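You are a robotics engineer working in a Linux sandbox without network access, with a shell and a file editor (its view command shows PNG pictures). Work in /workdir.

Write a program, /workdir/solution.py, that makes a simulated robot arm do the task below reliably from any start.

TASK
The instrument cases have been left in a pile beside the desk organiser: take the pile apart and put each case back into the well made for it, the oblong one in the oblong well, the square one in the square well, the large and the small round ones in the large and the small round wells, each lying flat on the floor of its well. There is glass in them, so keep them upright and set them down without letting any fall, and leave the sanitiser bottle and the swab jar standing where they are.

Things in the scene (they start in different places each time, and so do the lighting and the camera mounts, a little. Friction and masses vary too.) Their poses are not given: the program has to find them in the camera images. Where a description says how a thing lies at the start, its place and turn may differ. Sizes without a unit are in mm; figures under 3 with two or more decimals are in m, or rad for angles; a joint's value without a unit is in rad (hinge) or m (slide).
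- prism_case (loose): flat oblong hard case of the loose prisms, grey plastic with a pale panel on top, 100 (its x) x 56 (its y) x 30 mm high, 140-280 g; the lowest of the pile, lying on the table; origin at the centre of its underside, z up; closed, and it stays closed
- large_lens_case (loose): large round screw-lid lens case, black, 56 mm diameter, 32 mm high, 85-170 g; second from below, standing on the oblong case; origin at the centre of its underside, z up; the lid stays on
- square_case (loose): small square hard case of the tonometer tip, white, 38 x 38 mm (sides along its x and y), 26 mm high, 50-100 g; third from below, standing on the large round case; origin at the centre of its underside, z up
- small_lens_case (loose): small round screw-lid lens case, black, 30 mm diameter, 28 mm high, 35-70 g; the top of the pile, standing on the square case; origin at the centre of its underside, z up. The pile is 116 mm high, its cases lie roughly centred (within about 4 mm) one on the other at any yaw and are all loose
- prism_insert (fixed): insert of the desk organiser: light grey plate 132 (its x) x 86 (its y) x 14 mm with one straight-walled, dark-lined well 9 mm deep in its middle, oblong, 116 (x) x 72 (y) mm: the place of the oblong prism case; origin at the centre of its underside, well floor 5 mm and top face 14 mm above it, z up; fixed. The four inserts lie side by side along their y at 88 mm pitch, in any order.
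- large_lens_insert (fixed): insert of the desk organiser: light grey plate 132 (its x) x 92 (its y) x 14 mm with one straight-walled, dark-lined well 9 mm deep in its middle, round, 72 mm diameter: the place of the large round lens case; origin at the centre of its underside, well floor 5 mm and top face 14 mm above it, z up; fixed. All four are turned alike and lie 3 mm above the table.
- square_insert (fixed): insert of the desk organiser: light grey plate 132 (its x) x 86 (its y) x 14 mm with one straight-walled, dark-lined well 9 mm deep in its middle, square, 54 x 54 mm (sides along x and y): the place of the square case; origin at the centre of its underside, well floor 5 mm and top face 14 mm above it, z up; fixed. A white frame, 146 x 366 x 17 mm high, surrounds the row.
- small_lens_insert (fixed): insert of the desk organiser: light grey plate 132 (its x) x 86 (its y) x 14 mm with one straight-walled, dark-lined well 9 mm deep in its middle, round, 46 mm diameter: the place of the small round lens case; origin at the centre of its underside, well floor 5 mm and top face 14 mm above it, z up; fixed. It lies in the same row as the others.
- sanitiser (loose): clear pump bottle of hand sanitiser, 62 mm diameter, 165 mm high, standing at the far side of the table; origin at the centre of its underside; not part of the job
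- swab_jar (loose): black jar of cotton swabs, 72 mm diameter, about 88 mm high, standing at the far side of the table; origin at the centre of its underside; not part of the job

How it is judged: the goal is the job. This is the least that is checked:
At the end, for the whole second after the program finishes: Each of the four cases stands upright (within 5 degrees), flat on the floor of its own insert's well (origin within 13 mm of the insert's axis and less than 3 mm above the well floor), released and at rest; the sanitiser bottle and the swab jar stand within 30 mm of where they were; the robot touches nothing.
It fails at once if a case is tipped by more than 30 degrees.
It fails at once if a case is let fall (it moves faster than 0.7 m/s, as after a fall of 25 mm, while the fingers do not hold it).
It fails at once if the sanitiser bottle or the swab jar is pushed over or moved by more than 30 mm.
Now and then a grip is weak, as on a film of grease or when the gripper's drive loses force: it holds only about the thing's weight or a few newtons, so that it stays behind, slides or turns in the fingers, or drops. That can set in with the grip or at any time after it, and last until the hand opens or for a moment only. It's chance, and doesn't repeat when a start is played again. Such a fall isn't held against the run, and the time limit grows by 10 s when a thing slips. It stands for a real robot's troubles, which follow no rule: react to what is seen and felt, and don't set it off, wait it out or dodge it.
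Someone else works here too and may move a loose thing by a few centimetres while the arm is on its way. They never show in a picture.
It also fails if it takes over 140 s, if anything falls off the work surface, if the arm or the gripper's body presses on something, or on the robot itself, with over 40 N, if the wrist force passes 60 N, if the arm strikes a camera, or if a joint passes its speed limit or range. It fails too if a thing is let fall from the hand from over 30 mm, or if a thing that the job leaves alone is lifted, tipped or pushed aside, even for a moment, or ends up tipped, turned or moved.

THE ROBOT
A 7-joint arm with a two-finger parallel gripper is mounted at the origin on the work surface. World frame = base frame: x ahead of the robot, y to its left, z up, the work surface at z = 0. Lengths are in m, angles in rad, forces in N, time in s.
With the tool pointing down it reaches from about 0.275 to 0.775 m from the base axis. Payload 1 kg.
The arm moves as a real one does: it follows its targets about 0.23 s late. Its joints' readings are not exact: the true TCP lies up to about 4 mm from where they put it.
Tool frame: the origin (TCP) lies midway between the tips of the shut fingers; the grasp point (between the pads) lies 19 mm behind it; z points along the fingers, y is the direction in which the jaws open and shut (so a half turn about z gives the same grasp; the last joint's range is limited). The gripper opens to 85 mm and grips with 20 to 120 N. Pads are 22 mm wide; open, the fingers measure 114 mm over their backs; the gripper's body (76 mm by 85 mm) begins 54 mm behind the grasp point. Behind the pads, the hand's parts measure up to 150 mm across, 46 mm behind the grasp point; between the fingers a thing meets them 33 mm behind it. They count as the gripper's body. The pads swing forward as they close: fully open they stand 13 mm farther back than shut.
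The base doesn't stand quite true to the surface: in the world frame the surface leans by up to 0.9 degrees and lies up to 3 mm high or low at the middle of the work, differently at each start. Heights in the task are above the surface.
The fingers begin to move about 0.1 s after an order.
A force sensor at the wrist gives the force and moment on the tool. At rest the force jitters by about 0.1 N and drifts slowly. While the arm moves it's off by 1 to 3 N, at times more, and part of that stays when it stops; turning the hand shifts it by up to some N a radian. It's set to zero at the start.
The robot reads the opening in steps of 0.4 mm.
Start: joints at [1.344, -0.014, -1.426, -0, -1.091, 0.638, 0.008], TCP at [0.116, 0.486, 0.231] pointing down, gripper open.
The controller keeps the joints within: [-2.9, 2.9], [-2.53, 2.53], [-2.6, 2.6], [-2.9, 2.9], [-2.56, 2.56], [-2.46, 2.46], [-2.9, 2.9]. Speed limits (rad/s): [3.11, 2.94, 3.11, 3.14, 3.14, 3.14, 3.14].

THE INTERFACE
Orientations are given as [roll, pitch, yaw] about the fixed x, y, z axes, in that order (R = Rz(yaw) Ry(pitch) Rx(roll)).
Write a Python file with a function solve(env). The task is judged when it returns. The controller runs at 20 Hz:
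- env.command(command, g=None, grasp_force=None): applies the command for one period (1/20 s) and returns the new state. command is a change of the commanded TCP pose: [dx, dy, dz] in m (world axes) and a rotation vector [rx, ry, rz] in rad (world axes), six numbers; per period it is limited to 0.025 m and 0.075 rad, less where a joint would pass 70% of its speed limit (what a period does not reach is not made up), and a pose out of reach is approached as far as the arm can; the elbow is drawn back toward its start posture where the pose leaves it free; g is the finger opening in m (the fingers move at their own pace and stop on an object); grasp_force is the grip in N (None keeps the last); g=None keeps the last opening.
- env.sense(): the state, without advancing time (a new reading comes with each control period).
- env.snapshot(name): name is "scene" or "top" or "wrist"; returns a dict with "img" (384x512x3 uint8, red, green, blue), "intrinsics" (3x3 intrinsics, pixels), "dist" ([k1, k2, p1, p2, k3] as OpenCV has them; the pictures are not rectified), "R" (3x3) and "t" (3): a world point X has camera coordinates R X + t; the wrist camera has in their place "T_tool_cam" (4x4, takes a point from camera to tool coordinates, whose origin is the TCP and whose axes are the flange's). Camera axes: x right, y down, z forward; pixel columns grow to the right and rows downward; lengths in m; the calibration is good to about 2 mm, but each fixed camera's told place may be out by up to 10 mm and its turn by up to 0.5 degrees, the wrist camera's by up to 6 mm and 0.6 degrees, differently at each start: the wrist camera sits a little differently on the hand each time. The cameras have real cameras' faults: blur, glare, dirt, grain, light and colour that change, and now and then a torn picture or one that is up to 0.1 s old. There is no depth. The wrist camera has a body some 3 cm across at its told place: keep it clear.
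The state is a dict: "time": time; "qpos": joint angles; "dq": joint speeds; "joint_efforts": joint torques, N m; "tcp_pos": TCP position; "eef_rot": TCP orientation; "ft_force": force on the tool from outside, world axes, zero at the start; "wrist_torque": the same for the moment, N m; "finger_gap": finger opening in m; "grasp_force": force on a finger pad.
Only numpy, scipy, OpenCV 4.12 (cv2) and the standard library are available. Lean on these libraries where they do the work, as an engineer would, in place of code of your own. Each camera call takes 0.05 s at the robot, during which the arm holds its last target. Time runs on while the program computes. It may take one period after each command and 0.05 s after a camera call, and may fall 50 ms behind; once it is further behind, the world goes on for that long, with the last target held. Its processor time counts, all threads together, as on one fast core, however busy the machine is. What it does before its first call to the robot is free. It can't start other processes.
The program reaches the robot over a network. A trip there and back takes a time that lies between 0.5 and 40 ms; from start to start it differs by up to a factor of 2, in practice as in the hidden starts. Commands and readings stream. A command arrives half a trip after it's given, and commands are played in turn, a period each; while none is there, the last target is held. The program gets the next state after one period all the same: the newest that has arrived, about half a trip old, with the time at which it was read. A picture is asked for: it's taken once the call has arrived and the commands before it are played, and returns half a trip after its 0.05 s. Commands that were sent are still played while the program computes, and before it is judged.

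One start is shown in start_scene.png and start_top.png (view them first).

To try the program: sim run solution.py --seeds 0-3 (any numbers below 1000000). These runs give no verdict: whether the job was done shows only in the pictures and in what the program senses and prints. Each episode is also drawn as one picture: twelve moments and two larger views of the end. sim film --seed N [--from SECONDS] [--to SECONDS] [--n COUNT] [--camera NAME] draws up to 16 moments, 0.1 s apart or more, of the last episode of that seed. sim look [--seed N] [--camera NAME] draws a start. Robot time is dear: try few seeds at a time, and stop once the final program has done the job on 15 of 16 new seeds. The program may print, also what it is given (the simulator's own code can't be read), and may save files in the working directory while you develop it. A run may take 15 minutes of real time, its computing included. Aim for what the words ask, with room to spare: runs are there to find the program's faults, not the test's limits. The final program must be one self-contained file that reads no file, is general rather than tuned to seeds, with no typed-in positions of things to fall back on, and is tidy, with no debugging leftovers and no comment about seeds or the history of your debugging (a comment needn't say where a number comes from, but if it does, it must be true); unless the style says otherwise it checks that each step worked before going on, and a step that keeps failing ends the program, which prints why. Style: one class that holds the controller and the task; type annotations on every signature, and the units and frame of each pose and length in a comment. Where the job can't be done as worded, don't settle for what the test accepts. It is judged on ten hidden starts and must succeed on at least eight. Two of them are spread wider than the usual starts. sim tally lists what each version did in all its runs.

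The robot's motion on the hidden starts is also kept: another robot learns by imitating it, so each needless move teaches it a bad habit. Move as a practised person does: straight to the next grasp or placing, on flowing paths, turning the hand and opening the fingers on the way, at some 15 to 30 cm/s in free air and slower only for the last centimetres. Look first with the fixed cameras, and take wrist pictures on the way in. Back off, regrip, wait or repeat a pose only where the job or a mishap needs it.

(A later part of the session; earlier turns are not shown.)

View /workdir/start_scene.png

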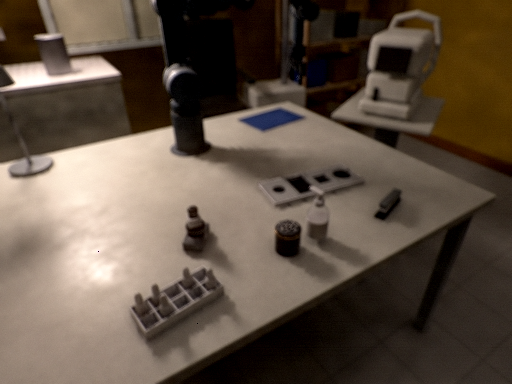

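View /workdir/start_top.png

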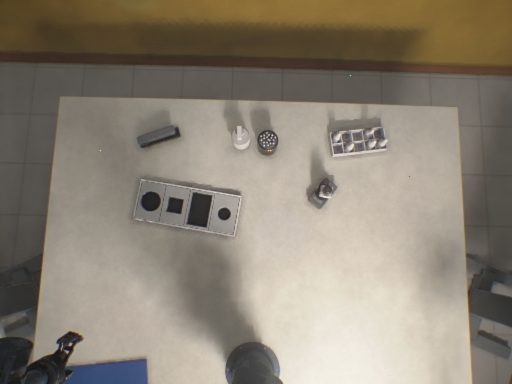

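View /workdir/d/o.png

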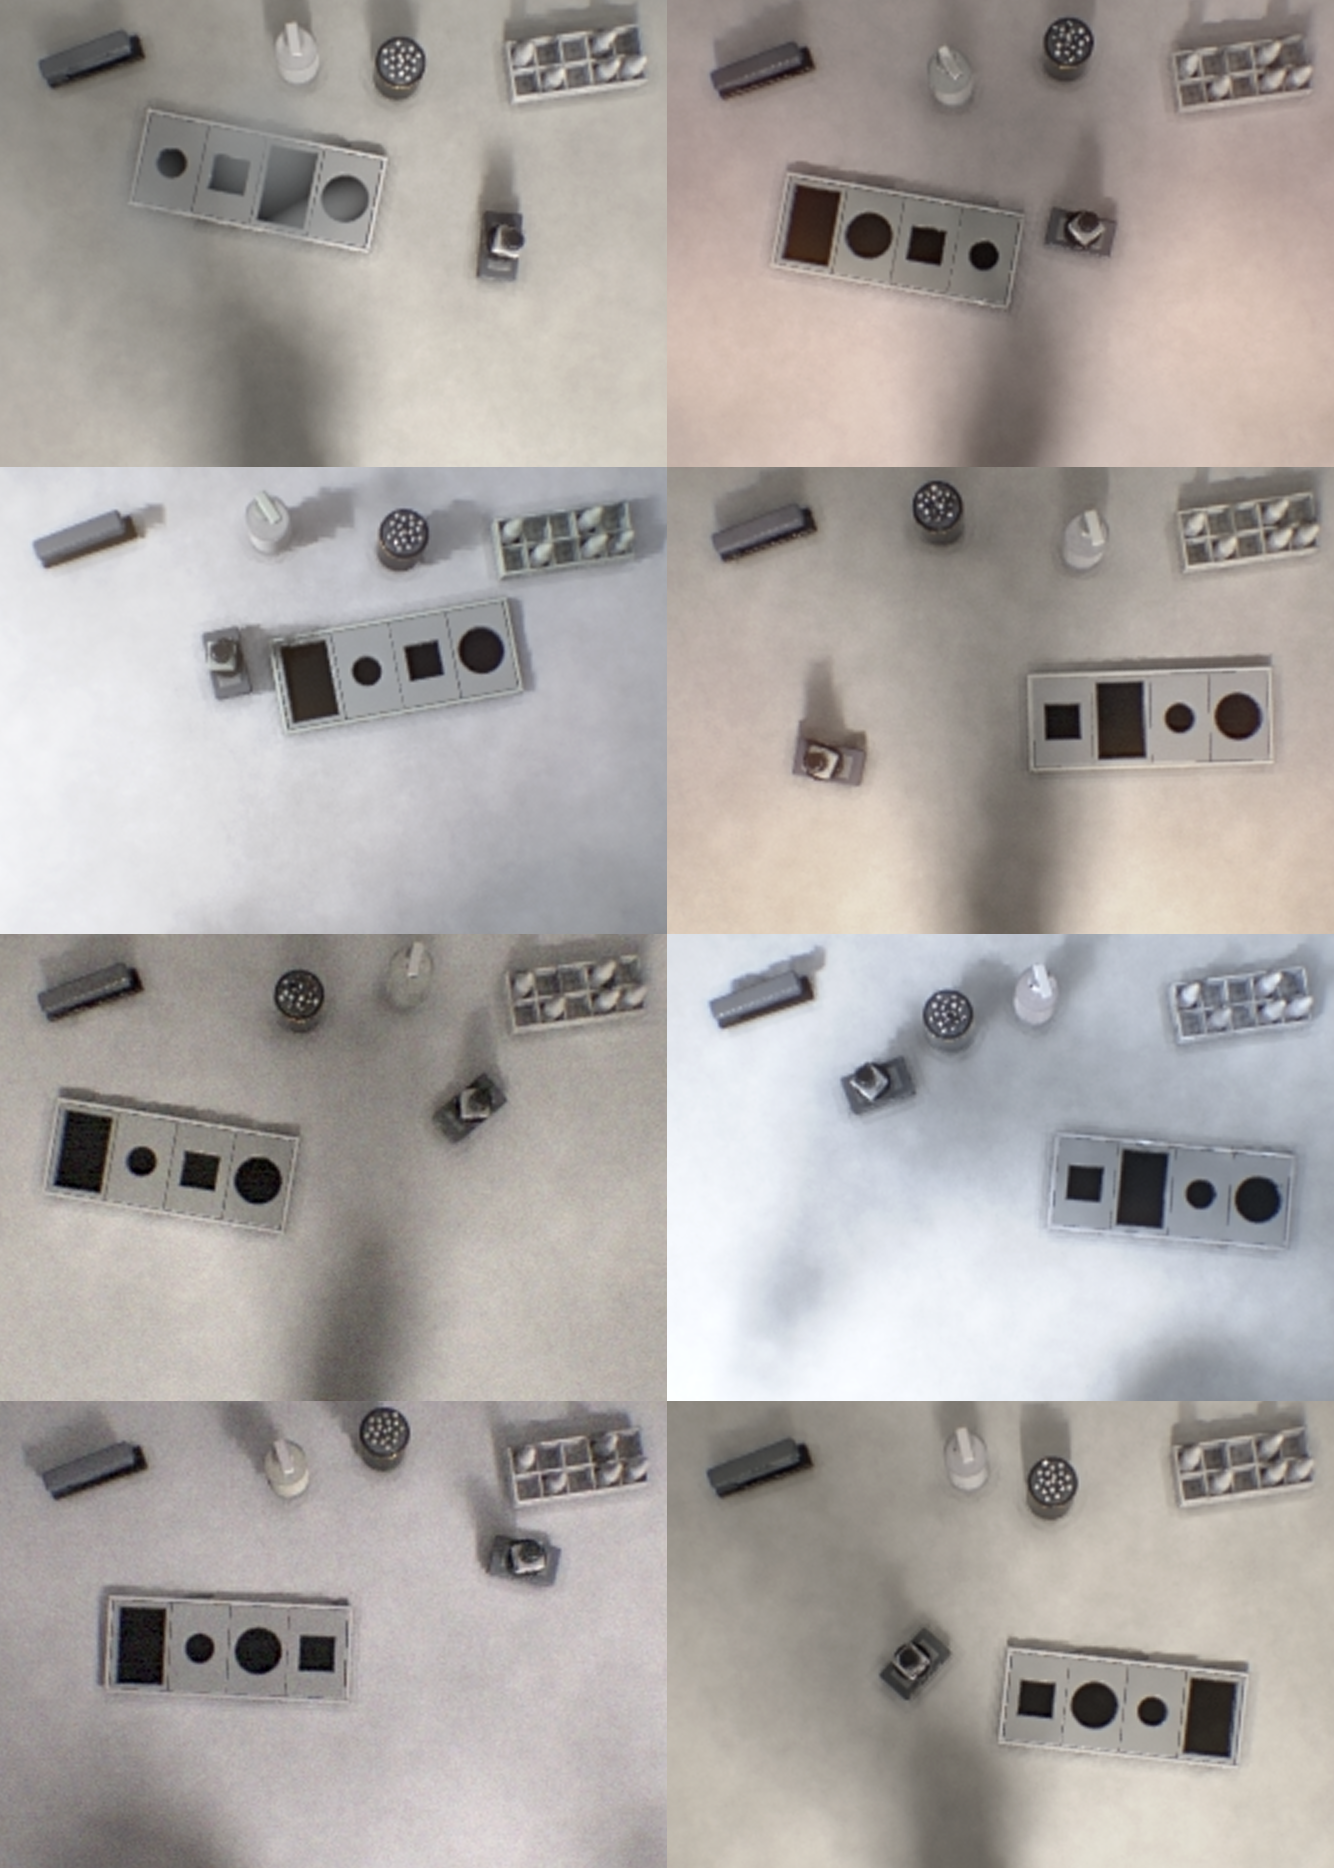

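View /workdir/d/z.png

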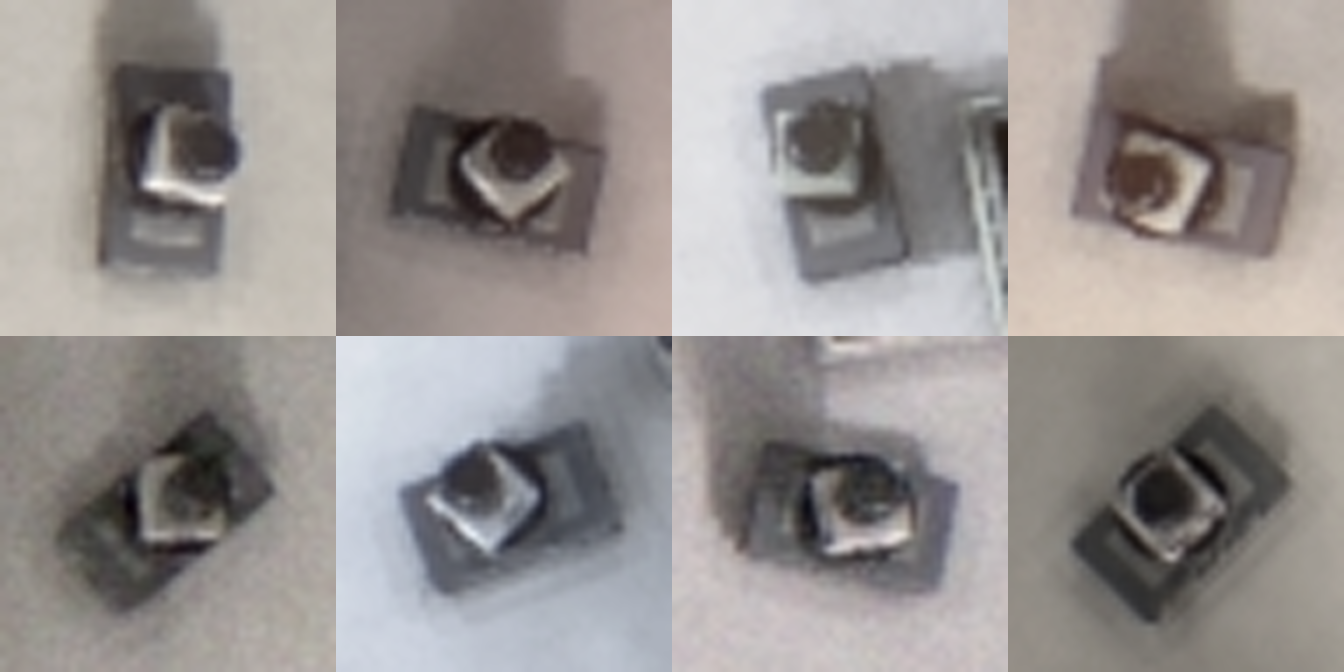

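```bash
cd /workdir; cat > probe2.py <<'E'
import numpy as np, pickle, time, os
from scipy.spatial.transform import Rotation as Ro
def solve(env):
    s=env.sense(); p=s['tcp_pos'].copy(); yaw=s['eef_rot'][2]
    log=[];pics=[]
    def snap(n='wrist'):
        a=env.sense(); t=time.process_time(); c=env.snapshot(n); b=env.sense(); pics.append((n,a,c,b))
    def go(q,y,T,g=None,every=0,f=None):
        nonlocal p,yaw
        n=int(T*20);p0=p.copy();y0=yaw
        for i in range(1,n+1):
            u=i/n;u=u**3*(10-15*u+6*u*u)
            pn=p0+(np.array(q)-p0)*u;yn=y0+(y-y0)*u
            s=env.command(np.r_[pn-p,0,0,yn-yaw],g,f);p=pn;yaw=yn;log.append((s,p.copy(),yaw,g))
            if every and i%every==0:snap()
    snap();snap('top')
    go([.58,.11,.23],0,2.5,every=10);go(p,yaw,.6);snap()
    go([.6,.11,.12],0,1);go(p,yaw,.6);snap()
    go([.6,.11,.23],0,1)
    go([.53,-.25,.22],0,2,every=10);go(p,yaw,.6);snap()
    go([.53,-.25,.16],0,1,every=4);go(p,yaw,.6);snap()
    go(p,yaw,1,g=.05);snap()
    go(p,yaw,1,g=.0,f=40);snap()
    go(p,yaw,1,g=.085);snap()
    go(p,1.57,1.6,every=8);go(p,yaw,.6);snap();snap('top');snap('scene')
    go(p,-1.57,3);go(p,yaw,.6);snap()
    pickle.dump((log,pics),open('d/q0.pkl','wb'))
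E
sim run probe2.py --seeds 0; cat > v3.py <<'E'
import pickle,cv2,numpy as np
np.set_printoptions(precision=4,suppress=True,linewidth=200)
log,pics=pickle.load(open('d/q0.pkl','rb'))
for i,(n,a,c,b) in enumerate(pics):print(i,n,round(a['time'],3),round(b['time'],3),a['tcp_pos'],b['tcp_pos'],list(c.keys()) if i==0 else '')
sel=[0,4,7,8,11,13,19,20,21,27,28,30]
ims=[pics[min(i,len(pics)-1)][2]['img'][...,::-1] for i in sel]
cv2.imwrite('d/w.png',np.vstack([np.hstack(ims[i:i+3]) for i in (0,3,6,9)]))
for s,p,y,g in log[:64:2]+log[185:260]+log[-80::6]:print(round(s['time'],3),p,s['tcp_pos']-p,round(y,3),s['eef_rot'],s['ft_force'].round(2),g,s['finger_gap'],round(s['grasp_force'],1),s['qpos'][[0,6]])
E
python3 v3.py; ls pics
```

View /workdir/d/w.png

```text
seed 0: ran (22.44 s)
  peaks (forces smoothed over 0.04 s; joint_speed as a share of its limit): {'wrist_N': 1.09, 'joint_speed': 0.45}
seed 0 drawn, picture: /workdir/pics/film_9_0.png
1 run
0 wrist 0.0 0.067 [0.1162 0.486  0.2307] [0.1162 0.4859 0.2307] ['img', 'intrinsics', 'dist', 'T_tool_cam']
1 top 0.067 0.142 [0.1162 0.4859 0.2307] [0.1162 0.4859 0.2307] 
2 wrist 0.642 0.717 [0.122  0.4823 0.2311] [0.1272 0.478  0.231 ] 
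3 wrist 1.217 1.292 [0.1966 0.4229 0.2314] [0.2159 0.4078 0.2314] 
4 wrist 1.792 1.867 [0.3487 0.2982 0.2309] [0.3737 0.2782 0.2312] 
5 wrist 2.367 2.442 [0.5004 0.1738 0.2318] [0.5169 0.1602 0.2317] 
6 wrist 2.942 3.017 [0.5732 0.116  0.2308] [0.5759 0.1137 0.2305] 
7 wrist 3.617 3.692 [0.58   0.1105 0.2307] [0.58   0.1104 0.2306] 
8 wrist 5.292 5.367 [0.6002 0.1104 0.1212] [0.6002 0.1104 0.121 ] 
9 wrist 6.867 6.942 [0.5993 0.1017 0.2326] [0.5979 0.0947 0.233 ] 
10 wrist 7.442 7.517 [0.5808 0.0071 0.2281] [ 0.5767 -0.0152  0.2276] 
11 wrist 8.017 8.092 [ 0.5488 -0.1496  0.225 ] [ 0.5434 -0.1692  0.2242] 
12 wrist 8.592 8.667 [ 0.5317 -0.2402  0.2209] [ 0.531  -0.2441  0.2206] 
13 wrist 9.267 9.342 [ 0.5301 -0.2495  0.2206] [ 0.5301 -0.2495  0.2206] 
14 wrist 9.542 9.625 [ 0.5301 -0.2496  0.2206] [ 0.5302 -0.2497  0.2206] 
15 wrist 9.825 9.908 [ 0.5313 -0.2502  0.2196] [ 0.5316 -0.2503  0.2156] 
16 wrist 10.108 10.192 [ 0.5302 -0.2497  0.2018] [ 0.5305 -0.2498  0.1955] 
17 wrist 10.392 10.475 [ 0.5299 -0.2496  0.1807] [ 0.5302 -0.2497  0.1753] 
18 wrist 10.675 10.758 [ 0.5299 -0.2496  0.1656] [ 0.5301 -0.2496  0.1636] 
19 wrist 11.358 11.442 [ 0.5302 -0.2497  0.1607] [ 0.5302 -0.2497  0.1607] 
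20 wrist 12.442 12.525 [ 0.5304 -0.2498  0.1606] [ 0.5304 -0.2498  0.1605] 
21 wrist 13.525 13.608 [ 0.5299 -0.2496  0.1604] [ 0.5299 -0.2496  0.1604] 
22 wrist 14.608 14.692 [ 0.5298 -0.2495  0.1603] [ 0.5298 -0.2495  0.1603] 
23 wrist 15.092 15.175 [ 0.5298 -0.2495  0.1603] [ 0.5298 -0.2495  0.1603] 
24 wrist 15.575 15.658 [ 0.5298 -0.2495  0.1603] [ 0.5298 -0.2495  0.1603] 
25 wrist 16.058 16.142 [ 0.5298 -0.2495  0.1603] [ 0.5298 -0.2495  0.1603] 
26 wrist 16.542 16.625 [ 0.5298 -0.2495  0.1603] [ 0.5298 -0.2495  0.1603] 
27 wrist 17.225 17.308 [ 0.5301 -0.2497  0.1607] [ 0.5302 -0.2497  0.1607] 
28 top 17.308 17.383 [ 0.5302 -0.2497  0.1607] [ 0.5302 -0.2497  0.1607] 
29 scene 17.383 17.458 [ 0.5302 -0.2497  0.1607] [ 0.5302 -0.2497  0.1607] 
30 wrist 21.058 21.133 [ 0.5301 -0.2496  0.1603] [ 0.5301 -0.2496  0.1603] 
0.192 [0.1163 0.4859 0.2307] [-0.  0. -0.] 1.336 [-3.1415  0.0013  1.336 ] [ 0.04  0.02 -0.03] None 0.0855 0.0 [1.3436 0.0076]
0.292 [0.1171 0.4852 0.2307] [-0.0009  0.0007 -0.    ] 1.333 [-3.1415  0.0013  1.336 ] [ 0.08 -0.13 -0.06] None 0.0855 0.0 [1.3436 0.0076]
0.392 [0.1202 0.4827 0.2307] [-0.004   0.0032 -0.    ] 1.325 [-3.1415  0.0013  1.336 ] [ 0.03  0.02 -0.01] None 0.0855 0.0 [1.3436 0.0076]
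0.492 [0.1264 0.4777 0.2307] [-0.0098  0.0082  0.    ] 1.307 [-3.1415  0.0013  1.3351] [-0.25  0.23 -0.08] None 0.0855 0.0 [1.3427 0.0076]
0.592 [0.1365 0.4695 0.2307] [-0.0169  0.0148  0.0004] 1.278 [-3.1415  0.001   1.3272] [-0.79  0.52 -0.37] None 0.0855 0.0 [1.3363 0.0091]
0.767 [0.1507 0.458  0.2306] [-0.0194  0.0165  0.0004] 1.237 [-3.1415  0.0009  1.2935] [-0.48 -0.28  0.59] None 0.0855 0.0 [1.3085 0.015 ]
0.867 [0.1693 0.443  0.2306] [-0.0303  0.0252  0.0007] 1.183 [-3.1415  0.0004  1.2715] [-0.11 -0.1  -0.38] None 0.0855 0.0 [1.29   0.0185]
0.967 [0.1919 0.4246 0.2306] [-0.0426  0.0355  0.0008] 1.118 [-3.1415 -0.0002  1.2419] [-0.63 -0.11 -0.46] None 0.0855 0.0 [1.2648 0.023 ]
1.067 [0.2182 0.4033 0.2305] [-0.0534  0.0446  0.0008] 1.042 [-3.1415 -0.      1.1981] [ 0.19  1.15 -0.  ] None 0.0855 0.0 [1.2262 0.0281]
1.167 [0.2477 0.3794 0.2305] [-0.0627  0.0527  0.0009] 0.957 [-3.1415  0.      1.141 ] [ 1.12 -0.08 -0.57] None 0.0855 0.0 [1.1743 0.0333]
1.342 [0.2797 0.3534 0.2304] [-0.0509  0.044   0.001 ] 0.865 [-3.1415 -0.0003  1.0164] [ 2.31 -0.67 -1.11] None 0.0855 0.0 [1.0566 0.0402]
1.442 [0.3135 0.3261 0.2304] [-0.0634  0.0537  0.0011] 0.768 [-3.1415 -0.0005  0.9543] [ 2.05 -1.48 -0.26] None 0.0855 0.0 [0.9967 0.0424]
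1.542 [0.3481 0.298  0.2303] [-0.0748  0.0633  0.0012] 0.668 [-3.1415 -0.0008  0.8874] [ 1.81  0.12 -0.04] None 0.0855 0.0 [0.9313 0.0439]
1.642 [0.3827 0.2699 0.2303] [-0.0812  0.068   0.0012] 0.568 [-3.1415 -0.0008  0.8049] [ 3.34 -0.91  1.52] None 0.0855 0.0 [0.8505 0.0456]
1.742 [0.4165 0.2425 0.2302] [-0.0843  0.0687  0.0007] 0.471 [-3.1415 -0.0009  0.7126] [ 3.52 -1.55  0.06] None 0.0855 0.0 [0.7612 0.0486]
1.917 [0.4485 0.2166 0.2302] [-0.059   0.0489  0.0012] 0.379 [-3.1414 -0.0024  0.5469] [ 6.13 -3.51  0.47] None 0.0855 0.0 [0.6064 0.0595]
2.017 [0.478  0.1927 0.2302] [-0.0641  0.0519  0.0011] 0.294 [-3.1414 -0.0018  0.4747] [ 4.65 -3.39  0.07] None 0.0855 0.0 [0.5415 0.0668]
2.117 [0.5044 0.1713 0.2301] [-0.0672  0.0537  0.0012] 0.218 [-3.1414 -0.0012  0.4056] [ 3.98 -3.64  0.73] None 0.0855 0.0 [0.4831 0.0775]
2.217 [0.527  0.153  0.2301] [-0.0641  0.0514  0.0016] 0.153 [-3.1414 -0.0017  0.3311] [ 4.16 -4.67  0.32] None 0.0855 0.0 [0.4232 0.0921]
2.317 [0.5455 0.138  0.2301] [-0.057   0.0457  0.0018] 0.099 [-3.1413 -0.0018  0.2576] [ 4.96 -3.66  1.17] None 0.0855 0.0 [0.3669 0.1093]
2.492 [0.5597 0.1264 0.23  ] [-0.0332  0.0257  0.0016] 0.058 [-3.1413 -0.0015  0.1481] [ 5.35 -5.75 -0.31] None 0.0855 0.0 [0.2882 0.1401]
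2.592 [0.5698 0.1183 0.23  ] [-0.0293  0.0218  0.0013] 0.029 [-3.1414 -0.001   0.1072] [ 5.04 -5.92 -0.02] None 0.0855 0.0 [0.2604 0.1531]
2.692 [0.576  0.1132 0.23  ] [-0.024   0.0181  0.0014] 0.011 [-3.1415 -0.0005  0.0752] [ 5.2  -5.8  -0.15] None 0.0855 0.0 [0.2402 0.165 ]
2.792 [0.5791 0.1107 0.23  ] [-0.0164  0.0132  0.0014] 0.003 [-3.1413 -0.0011  0.048 ] [ 5.9  -5.85 -0.42] None 0.0855 0.0 [0.2234 0.1755]
2.892 [0.58 0.11 0.23] [-0.0095  0.0081  0.001 ] 0.0 [-3.1414 -0.0007  0.0273] [ 5.73 -6.74  0.19] None 0.0855 0.0 [0.2107 0.1834]
3.067 [0.58 0.11 0.23] [-0.0029  0.0027  0.0004] 0.0 [3.1416 0.0004 0.0083] [ 5.65 -6.13 -0.03] None 0.0855 0.0 [0.1994 0.1911]
3.167 [0.58 0.11 0.23] [-0.0015  0.0016  0.0005] 0.0 [-3.1416  0.0003  0.0042] [ 5.33 -6.28 -0.25] None 0.0855 0.0 [0.1971 0.1928]
3.267 [0.58 0.11 0.23] [-0.0008  0.0011  0.0007] 0.0 [-3.1415  0.      0.0023] [ 5.55 -6.2   0.1 ] None 0.0855 0.0 [0.196  0.1937]
3.367 [0.58 0.11 0.23] [-0.0004  0.0008  0.0008] 0.0 [-3.1415 -0.0001  0.0013] [ 5.34 -6.43  0.04] None 0.0855 0.0 [0.1954 0.1941]
3.467 [0.58 0.11 0.23] [-0.0002  0.0006  0.0007] 0.0 [-3.1415 -0.0001  0.0007] [ 5.26 -6.13 -0.12] None 0.0855 0.0 [0.195  0.1942]
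3.567 [0.58 0.11 0.23] [-0.0001  0.0005  0.0007] 0.0 [-3.1415 -0.      0.0004] [ 5.34 -6.25  0.02] None 0.0855 0.0 [0.1947 0.1943]
3.742 [0.58   0.11   0.2299] [0.     0.0004 0.0008] 0.0 [-3.1415  0.      0.0001] [ 5.26 -6.26 -0.03] None 0.0855 0.0 [0.1945 0.1944]
10.675 [ 0.53 -0.25  0.16] [-0.0001  0.0004  0.0056] 0.0 [-3.1411  0.0008  0.    ] [ 5.61 -6.41  0.3 ] None 0.0855 0.0 [-0.4337 -0.4337]
10.808 [ 0.53 -0.25  0.16] [0.0001 0.0003 0.0027] 0.0 [-3.1415  0.0001  0.    ] [ 5.37 -6.48  0.08] None 0.0855 0.0 [-0.4337 -0.4337]
10.858 [ 0.53 -0.25  0.16] [0.0001 0.0003 0.0021] 0.0 [-3.1415  0.      0.    ] [ 5.44 -6.35  0.08] None 0.0855 0.0 [-0.4337 -0.4337]
10.908 [ 0.53 -0.25  0.16] [0.0001 0.0003 0.0017] 0.0 [-3.1416 -0.0001  0.    ] [ 5.73 -6.31  0.07] None 0.0855 0.0 [-0.4337 -0.4337]
10.958 [ 0.53 -0.25  0.16] [0.0002 0.0003 0.0014] 0.0 [ 3.1416 -0.0002  0.    ] [ 5.61 -6.25 -0.07] None 0.0855 0.0 [-0.4337 -0.4337]
11.008 [ 0.53 -0.25  0.16] [0.0002 0.0003 0.0013] 0.0 [ 3.1415 -0.0003  0.    ] [ 5.53 -6.26 -0.01] None 0.0855 0.0 [-0.4337 -0.4337]
11.058 [ 0.53 -0.25  0.16] [0.0002 0.0003 0.0011] 0.0 [ 3.1415 -0.0004  0.    ] [ 5.61 -6.37  0.03] None 0.0855 0.0 [-0.4337 -0.4337]
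11.108 [ 0.53 -0.25  0.16] [0.0002 0.0003 0.001 ] 0.0 [ 3.1415 -0.0004  0.    ] [ 5.39 -6.29 -0.01] None 0.0855 0.0 [-0.4337 -0.4337]
11.158 [ 0.53 -0.25  0.16] [0.0002 0.0003 0.001 ] 0.0 [ 3.1415 -0.0003  0.    ] [ 5.32 -6.24  0.03] None 0.0855 0.0 [-0.4337 -0.4337]
11.208 [ 0.53 -0.25  0.16] [0.0002 0.0003 0.0009] 0.0 [ 3.1415 -0.0003  0.    ] [ 5.45 -6.2  -0.09] None 0.0855 0.0 [-0.4337 -0.4337]
11.258 [ 0.53 -0.25  0.16] [0.0002 0.0003 0.0008] 0.0 [ 3.1415 -0.0003  0.    ] [ 5.39 -6.41  0.03] None 0.0855 0.0 [-0.4337 -0.4337]
11.308 [ 0.53 -0.25  0.16] [0.0002 0.0003 0.0008] 0.0 [ 3.1415 -0.0003  0.    ] [ 5.38 -6.3  -0.07] None 0.0855 0.0 [-0.4337 -0.4337]
11.358 [ 0.53 -0.25  0.16] [0.0002 0.0003 0.0007] 0.0 [ 3.1415 -0.0003  0.    ] [ 5.36 -6.26 -0.01] None 0.0855 0.0 [-0.4337 -0.4337]
11.492 [ 0.53 -0.25  0.16] [0.0002 0.0003 0.0007] 0.0 [ 3.1415 -0.0003  0.    ] [ 5.37 -6.27  0.02] 0.05 0.0855 0.0 [-0.4337 -0.4337]
11.542 [ 0.53 -0.25  0.16] [0.0002 0.0003 0.0007] 0.0 [ 3.1415 -0.0003  0.    ] [ 5.42 -6.3  -0.06] 0.05 0.0855 0.0 [-0.4337 -0.4337]
11.592 [ 0.53 -0.25  0.16] [0.0002 0.0003 0.0007] 0.0 [ 3.1415 -0.0004  0.    ] [ 5.44 -6.23 -0.06] 0.05 0.082875 0.0 [-0.4337 -0.4337]
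11.642 [ 0.53 -0.25  0.16] [0.0002 0.0003 0.0007] 0.0 [ 3.1415 -0.0004  0.    ] [ 5.31 -6.35  0.11] 0.05 0.0765 0.0 [-0.4337 -0.4337]
11.692 [ 0.53 -0.25  0.16] [0.0002 0.0003 0.0007] 0.0 [ 3.1415 -0.0004  0.    ] [ 5.32 -6.26  0.08] 0.05 0.06975 0.0 [-0.4337 -0.4337]
11.742 [ 0.53 -0.25  0.16] [0.0003 0.0003 0.0006] 0.0 [ 3.1415 -0.0004  0.    ] [ 5.44 -6.29 -0.04] 0.05 0.062625 0.0 [-0.4337 -0.4337]
11.792 [ 0.53 -0.25  0.16] [0.0003 0.0003 0.0006] 0.0 [ 3.1415 -0.0004  0.    ] [ 5.56 -6.26 -0.21] 0.05 0.0555 0.0 [-0.4337 -0.4337]
11.842 [ 0.53 -0.25  0.16] [0.0003 0.0003 0.0006] 0.0 [ 3.1415 -0.0004  0.    ] [ 5.39 -6.35 -0.05] 0.05 0.05025 0.0 [-0.4337 -0.4337]
11.892 [ 0.53 -0.25  0.16] [0.0003 0.0003 0.0006] 0.0 [ 3.1415 -0.0004  0.    ] [ 5.65 -6.37 -0.1 ] 0.05 0.049875 0.0 [-0.4337 -0.4337]
11.942 [ 0.53 -0.25  0.16] [0.0003 0.0003 0.0006] 0.0 [ 3.1415 -0.0005  0.    ] [ 5.47 -6.13 -0.  ] 0.05 0.049875 0.0 [-0.4337 -0.4337]
11.992 [ 0.53 -0.25  0.16] [0.0003 0.0002 0.0006] 0.0 [ 3.1414 -0.0005  0.    ] [ 5.52 -6.21  0.06] 0.05 0.049875 0.0 [-0.4337 -0.4337]
12.042 [ 0.53 -0.25  0.16] [0.0003 0.0002 0.0006] 0.0 [ 3.1414 -0.0005  0.    ] [ 5.46 -6.28  0.06] 0.05 0.049875 0.0 [-0.4337 -0.4337]
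12.092 [ 0.53 -0.25  0.16] [0.0003 0.0002 0.0006] 0.0 [ 3.1414 -0.0005  0.    ] [ 5.6  -6.22  0.1 ] 0.05 0.049875 0.0 [-0.4337 -0.4337]
12.142 [ 0.53 -0.25  0.16] [0.0003 0.0002 0.0006] 0.0 [ 3.1414 -0.0005  0.    ] [ 5.48 -6.26 -0.08] 0.05 0.049875 0.0 [-0.4337 -0.4337]
12.192 [ 0.53 -0.25  0.16] [0.0003 0.0002 0.0006] 0.0 [ 3.1414 -0.0005  0.    ] [ 5.49 -6.26 -0.05] 0.05 0.049875 0.0 [-0.4337 -0.4337]
12.242 [ 0.53 -0.25  0.16] [0.0003 0.0002 0.0006] 0.0 [ 3.1414 -0.0005  0.    ] [ 5.49 -6.25 -0.09] 0.05 0.049875 0.0 [-0.4337 -0.4337]
12.292 [ 0.53 -0.25  0.16] [0.0003 0.0002 0.0006] 0.0 [ 3.1414 -0.0006  0.    ] [ 5.41 -6.27  0.01] 0.05 0.049875 0.0 [-0.4337 -0.4337]
12.342 [ 0.53 -0.25  0.16] [0.0003 0.0002 0.0006] 0.0 [ 3.1414 -0.0006  0.    ] [ 5.53 -6.29 -0.03] 0.05 0.049875 0.0 [-0.4337 -0.4337]
12.392 [ 0.53 -0.25  0.16] [0.0003 0.0002 0.0006] 0.0 [ 3.1414 -0.0006  0.    ] [ 5.55 -6.23  0.01] 0.05 0.049875 0.0 [-0.4337 -0.4337]
12.442 [ 0.53 -0.25  0.16] [0.0004 0.0002 0.0006] 0.0 [ 3.1414 -0.0006  0.    ] [ 5.4  -6.1   0.01] 0.05 0.049875 0.0 [-0.4337 -0.4337]
12.575 [ 0.53 -0.25  0.16] [0.0004 0.0002 0.0005] 0.0 [ 3.1414 -0.0006  0.    ] [ 5.5  -6.26  0.11] 0.0 0.049875 0.0 [-0.4337 -0.4337]
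12.625 [ 0.53 -0.25  0.16] [0.0004 0.0002 0.0005] 0.0 [ 3.1414 -0.0006  0.    ] [ 5.51 -6.26  0.03] 0.0 0.049875 0.0 [-0.4337 -0.4337]
12.675 [ 0.53 -0.25  0.16] [0.0004 0.0002 0.0005] 0.0 [ 3.1413 -0.0007 -0.    ] [ 5.5  -6.26 -0.14] 0.0 0.047625 0.0 [-0.4337 -0.4337]
12.725 [ 0.53 -0.25  0.16] [0.0004 0.0002 0.0005] 0.0 [ 3.1413 -0.0007  0.    ] [ 5.47 -6.14 -0.05] 0.0 0.0405 0.0 [-0.4337 -0.4337]
12.775 [ 0.53 -0.25  0.16] [0.0004 0.0002 0.0005] 0.0 [ 3.1413 -0.0007  0.    ] [ 5.41 -6.24 -0.12] 0.0 0.033 0.0 [-0.4337 -0.4337]
12.825 [ 0.53 -0.25  0.16] [0.0004 0.0002 0.0005] 0.0 [ 3.1413 -0.0007  0.    ] [ 5.54 -6.2  -0.11] 0.0 0.025500000000000002 0.0 [-0.4337 -0.4337]
12.875 [ 0.53 -0.25  0.16] [0.0004 0.0002 0.0005] 0.0 [ 3.1413 -0.0007  0.    ] [ 5.45 -6.14 -0.02] 0.0 0.018000000000000002 0.0 [-0.4337 -0.4337]
12.925 [ 0.53 -0.25  0.16] [0.0004 0.0002 0.0005] 0.0 [ 3.1414 -0.0006  0.    ] [ 5.55 -6.31 -0.05] 0.0 0.0105 0.0 [-0.4337 -0.4337]
12.975 [ 0.53 -0.25  0.16] [0.0002 0.0003 0.0005] 0.0 [ 3.1415 -0.0003  0.    ] [ 5.57 -6.27  0.03] 0.0 0.003 0.0 [-0.4337 -0.4337]
13.025 [ 0.53 -0.25  0.16] [0.0001 0.0003 0.0004] 0.0 [-3.1415 -0.0001  0.    ] [ 5.56 -6.42  0.01] 0.0 0.0 0.0 [-0.4337 -0.4337]
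13.075 [ 0.53 -0.25  0.16] [0.0001 0.0003 0.0004] 0.0 [-3.1415  0.      0.    ] [ 5.65 -6.28 -0.07] 0.0 0.0 0.0 [-0.4337 -0.4337]
13.125 [ 0.53 -0.25  0.16] [0.0001 0.0004 0.0004] 0.0 [-3.1415  0.0001  0.    ] [ 5.56 -6.3   0.1 ] 0.0 0.0 0.0 [-0.4337 -0.4337]
13.175 [ 0.53 -0.25  0.16] [0.     0.0004 0.0004] 0.0 [-3.1414  0.0002 -0.    ] [ 5.54 -6.26  0.04] 0.0 0.0 0.0 [-0.4337 -0.4337]
13.225 [ 0.53 -0.25  0.16] [-0.      0.0004  0.0004] 0.0 [-3.1414  0.0003  0.    ] [ 5.47 -6.39  0.1 ] 0.0 0.0 0.0 [-0.4337 -0.4337]
13.275 [ 0.53 -0.25  0.16] [-0.      0.0004  0.0004] 0.0 [-3.1414  0.0003  0.    ] [ 5.55 -6.29 -0.08] 0.0 0.0 0.0 [-0.4337 -0.4337]
13.325 [ 0.53 -0.25  0.16] [-0.0001  0.0004  0.0004] 0.0 [-3.1413  0.0004  0.    ] [ 5.5  -6.39 -0.03] 0.0 0.0 0.0 [-0.4337 -0.4337]
13.375 [ 0.53 -0.25  0.16] [-0.0001  0.0004  0.0004] 0.0 [-3.1413  0.0004  0.    ] [ 5.6  -6.29  0.03] 0.0 0.0 0.0 [-0.4337 -0.4337]
13.425 [ 0.53 -0.25  0.16] [-0.0001  0.0004  0.0004] 0.0 [-3.1413  0.0005  0.    ] [ 5.52 -6.28  0.08] 0.0 0.0 0.0 [-0.4337 -0.4337]
13.475 [ 0.53 -0.25  0.16] [-0.0001  0.0004  0.0004] 0.0 [-3.1413  0.0005  0.    ] [ 5.42 -6.35  0.05] 0.0 0.0 0.0 [-0.4337 -0.4337]
13.525 [ 0.53 -0.25  0.16] [-0.0001  0.0004  0.0004] 0.0 [-3.1413  0.0006  0.    ] [ 5.54 -6.36  0.14] 0.0 0.0 0.0 [-0.4337 -0.4337]
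13.658 [ 0.53 -0.25  0.16] [-0.0002  0.0005  0.0003] 0.0 [-3.1412  0.0007  0.    ] [ 5.56 -6.34  0.11] 0.085 0.0 0.0 [-0.4337 -0.4337]
13.708 [ 0.53 -0.25  0.16] [-0.      0.0004  0.0003] 0.0 [-3.1414  0.0003  0.    ] [ 5.52 -6.37  0.12] 0.085 0.0 0.0 [-0.4337 -0.4337]
13.758 [ 0.53 -0.25  0.16] [-0.      0.0004  0.0003] 0.0 [-3.1414  0.0002  0.    ] [ 5.5  -6.28  0.03] 0.085 0.0022500000000000003 0.0 [-0.4337 -0.4337]
13.808 [ 0.53 -0.25  0.16] [-0.      0.0004  0.0003] 0.0 [-3.1414  0.0002  0.    ] [ 5.39 -6.27  0.09] 0.085 0.00975 0.0 [-0.4337 -0.4337]
13.858 [ 0.53 -0.25  0.16] [-0.      0.0004  0.0003] 0.0 [-3.1414  0.0002  0.    ] [ 5.44 -6.38  0.04] 0.085 0.016875 0.0 [-0.4337 -0.4337]
13.908 [ 0.53 -0.25  0.16] [-0.      0.0004  0.0003] 0.0 [-3.1414  0.0002  0.    ] [ 5.53 -6.29  0.24] 0.085 0.024375 0.0 [-0.4337 -0.4337]
13.958 [ 0.53 -0.25  0.16] [-0.      0.0004  0.0003] 0.0 [-3.1414  0.0002  0.    ] [ 5.39 -6.29  0.27] 0.085 0.031875 0.0 [-0.4337 -0.4337]
14.008 [ 0.53 -0.25  0.16] [-0.      0.0004  0.0003] 0.0 [-3.1414  0.0002  0.    ] [ 5.44 -6.25  0.17] 0.085 0.039375 0.0 [-0.4337 -0.4337]
14.058 [ 0.53 -0.25  0.16] [-0.      0.0004  0.0003] 0.0 [-3.1414  0.0002  0.    ] [ 5.5  -6.27  0.16] 0.085 0.046875 0.0 [-0.4337 -0.4337]
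14.108 [ 0.53 -0.25  0.16] [-0.      0.0004  0.0003] 0.0 [-3.1414  0.0002  0.    ] [ 5.51 -6.24  0.15] 0.085 0.054375 0.0 [-0.4337 -0.4337]
14.158 [ 0.53 -0.25  0.16] [-0.      0.0004  0.0003] 0.0 [-3.1414  0.0002  0.    ] [ 5.59 -6.32  0.06] 0.085 0.061875 0.0 [-0.4337 -0.4337]
14.208 [ 0.53 -0.25  0.16] [-0.      0.0004  0.0003] 0.0 [-3.1414  0.0002  0.    ] [ 5.53 -6.32  0.17] 0.085 0.069 0.0 [-0.4337 -0.4337]
14.258 [ 0.53 -0.25  0.16] [-0.      0.0004  0.0003] 0.0 [-3.1414  0.0002  0.    ] [ 5.49 -6.33  0.01] 0.085 0.07575 0.0 [-0.4337 -0.4337]
14.308 [ 0.53 -0.25  0.16] [-0.0001  0.0004  0.0003] 0.0 [-3.1413  0.0005  0.    ] [ 5.48 -6.26  0.05] 0.085 0.082125 0.0 [-0.4337 -0.4337]
14.358 [ 0.53 -0.25  0.16] [-0.0002  0.0005  0.0003] 0.0 [-3.1412  0.0007  0.    ] [ 5.46 -6.33 -0.02] 0.085 0.08475 0.0 [-0.4337 -0.4337]
14.408 [ 0.53 -0.25  0.16] [-0.0002  0.0005  0.0003] 0.0 [-3.1412  0.0006  0.    ] [ 5.46 -6.25  0.11] 0.085 0.085125 0.0 [-0.4337 -0.4337]
14.458 [ 0.53 -0.25  0.16] [-0.0002  0.0005  0.0003] 0.0 [-3.1412  0.0006  0.    ] [ 5.58 -6.36  0.07] 0.085 0.085125 0.0 [-0.4337 -0.4337]
14.508 [ 0.53 -0.25  0.16] [-0.0002  0.0005  0.0003] 0.0 [-3.1412  0.0006  0.    ] [ 5.53 -6.2   0.13] 0.085 0.085125 0.0 [-0.4337 -0.4337]
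14.558 [ 0.53 -0.25  0.16] [-0.0002  0.0005  0.0003] 0.0 [-3.1412  0.0007  0.    ] [ 5.53 -6.4   0.17] 0.085 0.085125 0.0 [-0.4337 -0.4337]
14.608 [ 0.53 -0.25  0.16] [-0.0002  0.0005  0.0003] 0.0 [-3.1412  0.0006  0.    ] [ 5.5  -6.32  0.08] 0.085 0.085125 0.0 [-0.4337 -0.4337]
14.742 [ 0.53 -0.25  0.16] [-0.0002  0.0005  0.0003] 0.0 [-3.1412  0.0006  0.    ] [ 5.53 -6.33 -0.06] None 0.085125 0.0 [-0.4337 -0.4337]
14.792 [ 0.53 -0.25  0.16] [-0.0002  0.0005  0.0003] 0.003 [-3.1412  0.0006  0.    ] [ 5.48 -6.35  0.05] None 0.085125 0.0 [-0.4337 -0.4337]
16.875 [ 0.53 -0.25  0.16] [-0.0002  0.0005  0.0003] 1.57 [-3.1409 -0.0003  1.4523] [-0.59  0.14  0.12] None 0.085125 0.0 [-0.4337 -1.886 ]
17.175 [ 0.53 -0.25  0.16] [0.     0.0004 0.0006] 1.57 [-3.1415 -0.0001  1.4577] [-0.82  0.17  0.1 ] None 0.085125 0.0 [-0.4337 -1.8914]
17.708 [ 0.53 -0.25  0.16] [0.0001 0.0003 0.0003] 1.554 [-3.1412 -0.0002  1.4582] [-1.   -0.03 -0.15] None 0.085125 0.0 [-0.4337 -1.8919]
18.008 [ 0.53 -0.25  0.16] [0.0001 0.0003 0.0003] 1.426 [-3.1412 -0.0002  1.4189] [-0.7   0.27  0.  ] None 0.085125 0.0 [-0.4337 -1.8526]
18.308 [ 0.53 -0.25  0.16] [0.0001 0.0004 0.0003] 1.125 [-3.1412 -0.0001  1.257 ] [ 0.54 -0.24  0.26] None 0.085125 0.0 [-0.4337 -1.6907]
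18.608 [ 0.53 -0.25  0.16] [0.0001 0.0003 0.0003] 0.662 [-3.1412  0.      0.9297] [ 2.25 -0.38 -0.13] None 0.085125 0.0 [-0.4337 -1.3635]
18.908 [ 0.53 -0.25  0.16] [0.0001 0.0004 0.0003] 0.098 [-3.1412  0.0002  0.5001] [ 4.8  -3.08  0.04] None 0.085125 0.0 [-0.4337 -0.9338]
19.208 [ 0.53 -0.25  0.16] [0.0001 0.0004 0.0003] -0.482 [-3.1413  0.0003  0.0522] [ 5.13 -5.88  0.54] None 0.085125 0.0 [-0.4337 -0.4859]
19.508 [ 0.53 -0.25  0.16] [0.0001 0.0004 0.0003] -0.987 [-3.1415  0.0004 -0.3976] [ 5.24 -9.22  0.29] None 0.085125 0.0 [-0.4337 -0.0361]
19.808 [ 0.53 -0.25  0.16] [0.0001 0.0003 0.0003] -1.345 [ 3.1415  0.0004 -0.8325] [  3.55 -11.53  -0.24] None 0.085125 0.0 [-0.4337  0.3988]
20.108 [ 0.53 -0.25  0.16] [0.0001 0.0004 0.0003] -1.528 [ 3.1414  0.0003 -1.1541] [  2.21 -13.2    0.03] None 0.085125 0.0 [-0.4337  0.7204]
20.408 [ 0.53 -0.25  0.16] [0.0001 0.0003 0.0003] -1.57 [ 3.1413  0.0003 -1.313 ] [  0.75 -12.84   0.09] None 0.085125 0.0 [-0.4337  0.8793]
20.708 [ 0.53 -0.25  0.16] [0.0001 0.0004 0.0003] -1.57 [ 3.1413  0.0003 -1.3535] [  0.63 -13.01  -0.16] None 0.085125 0.0 [-0.4337  0.9198]
21.008 [ 0.53 -0.25  0.16] [0.0001 0.0003 0.0003] -1.57 [ 3.1413  0.0003 -1.3583] [  0.42 -13.06   0.03] None 0.085125 0.0 [-0.4337  0.9245]
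film_9_0.png
```

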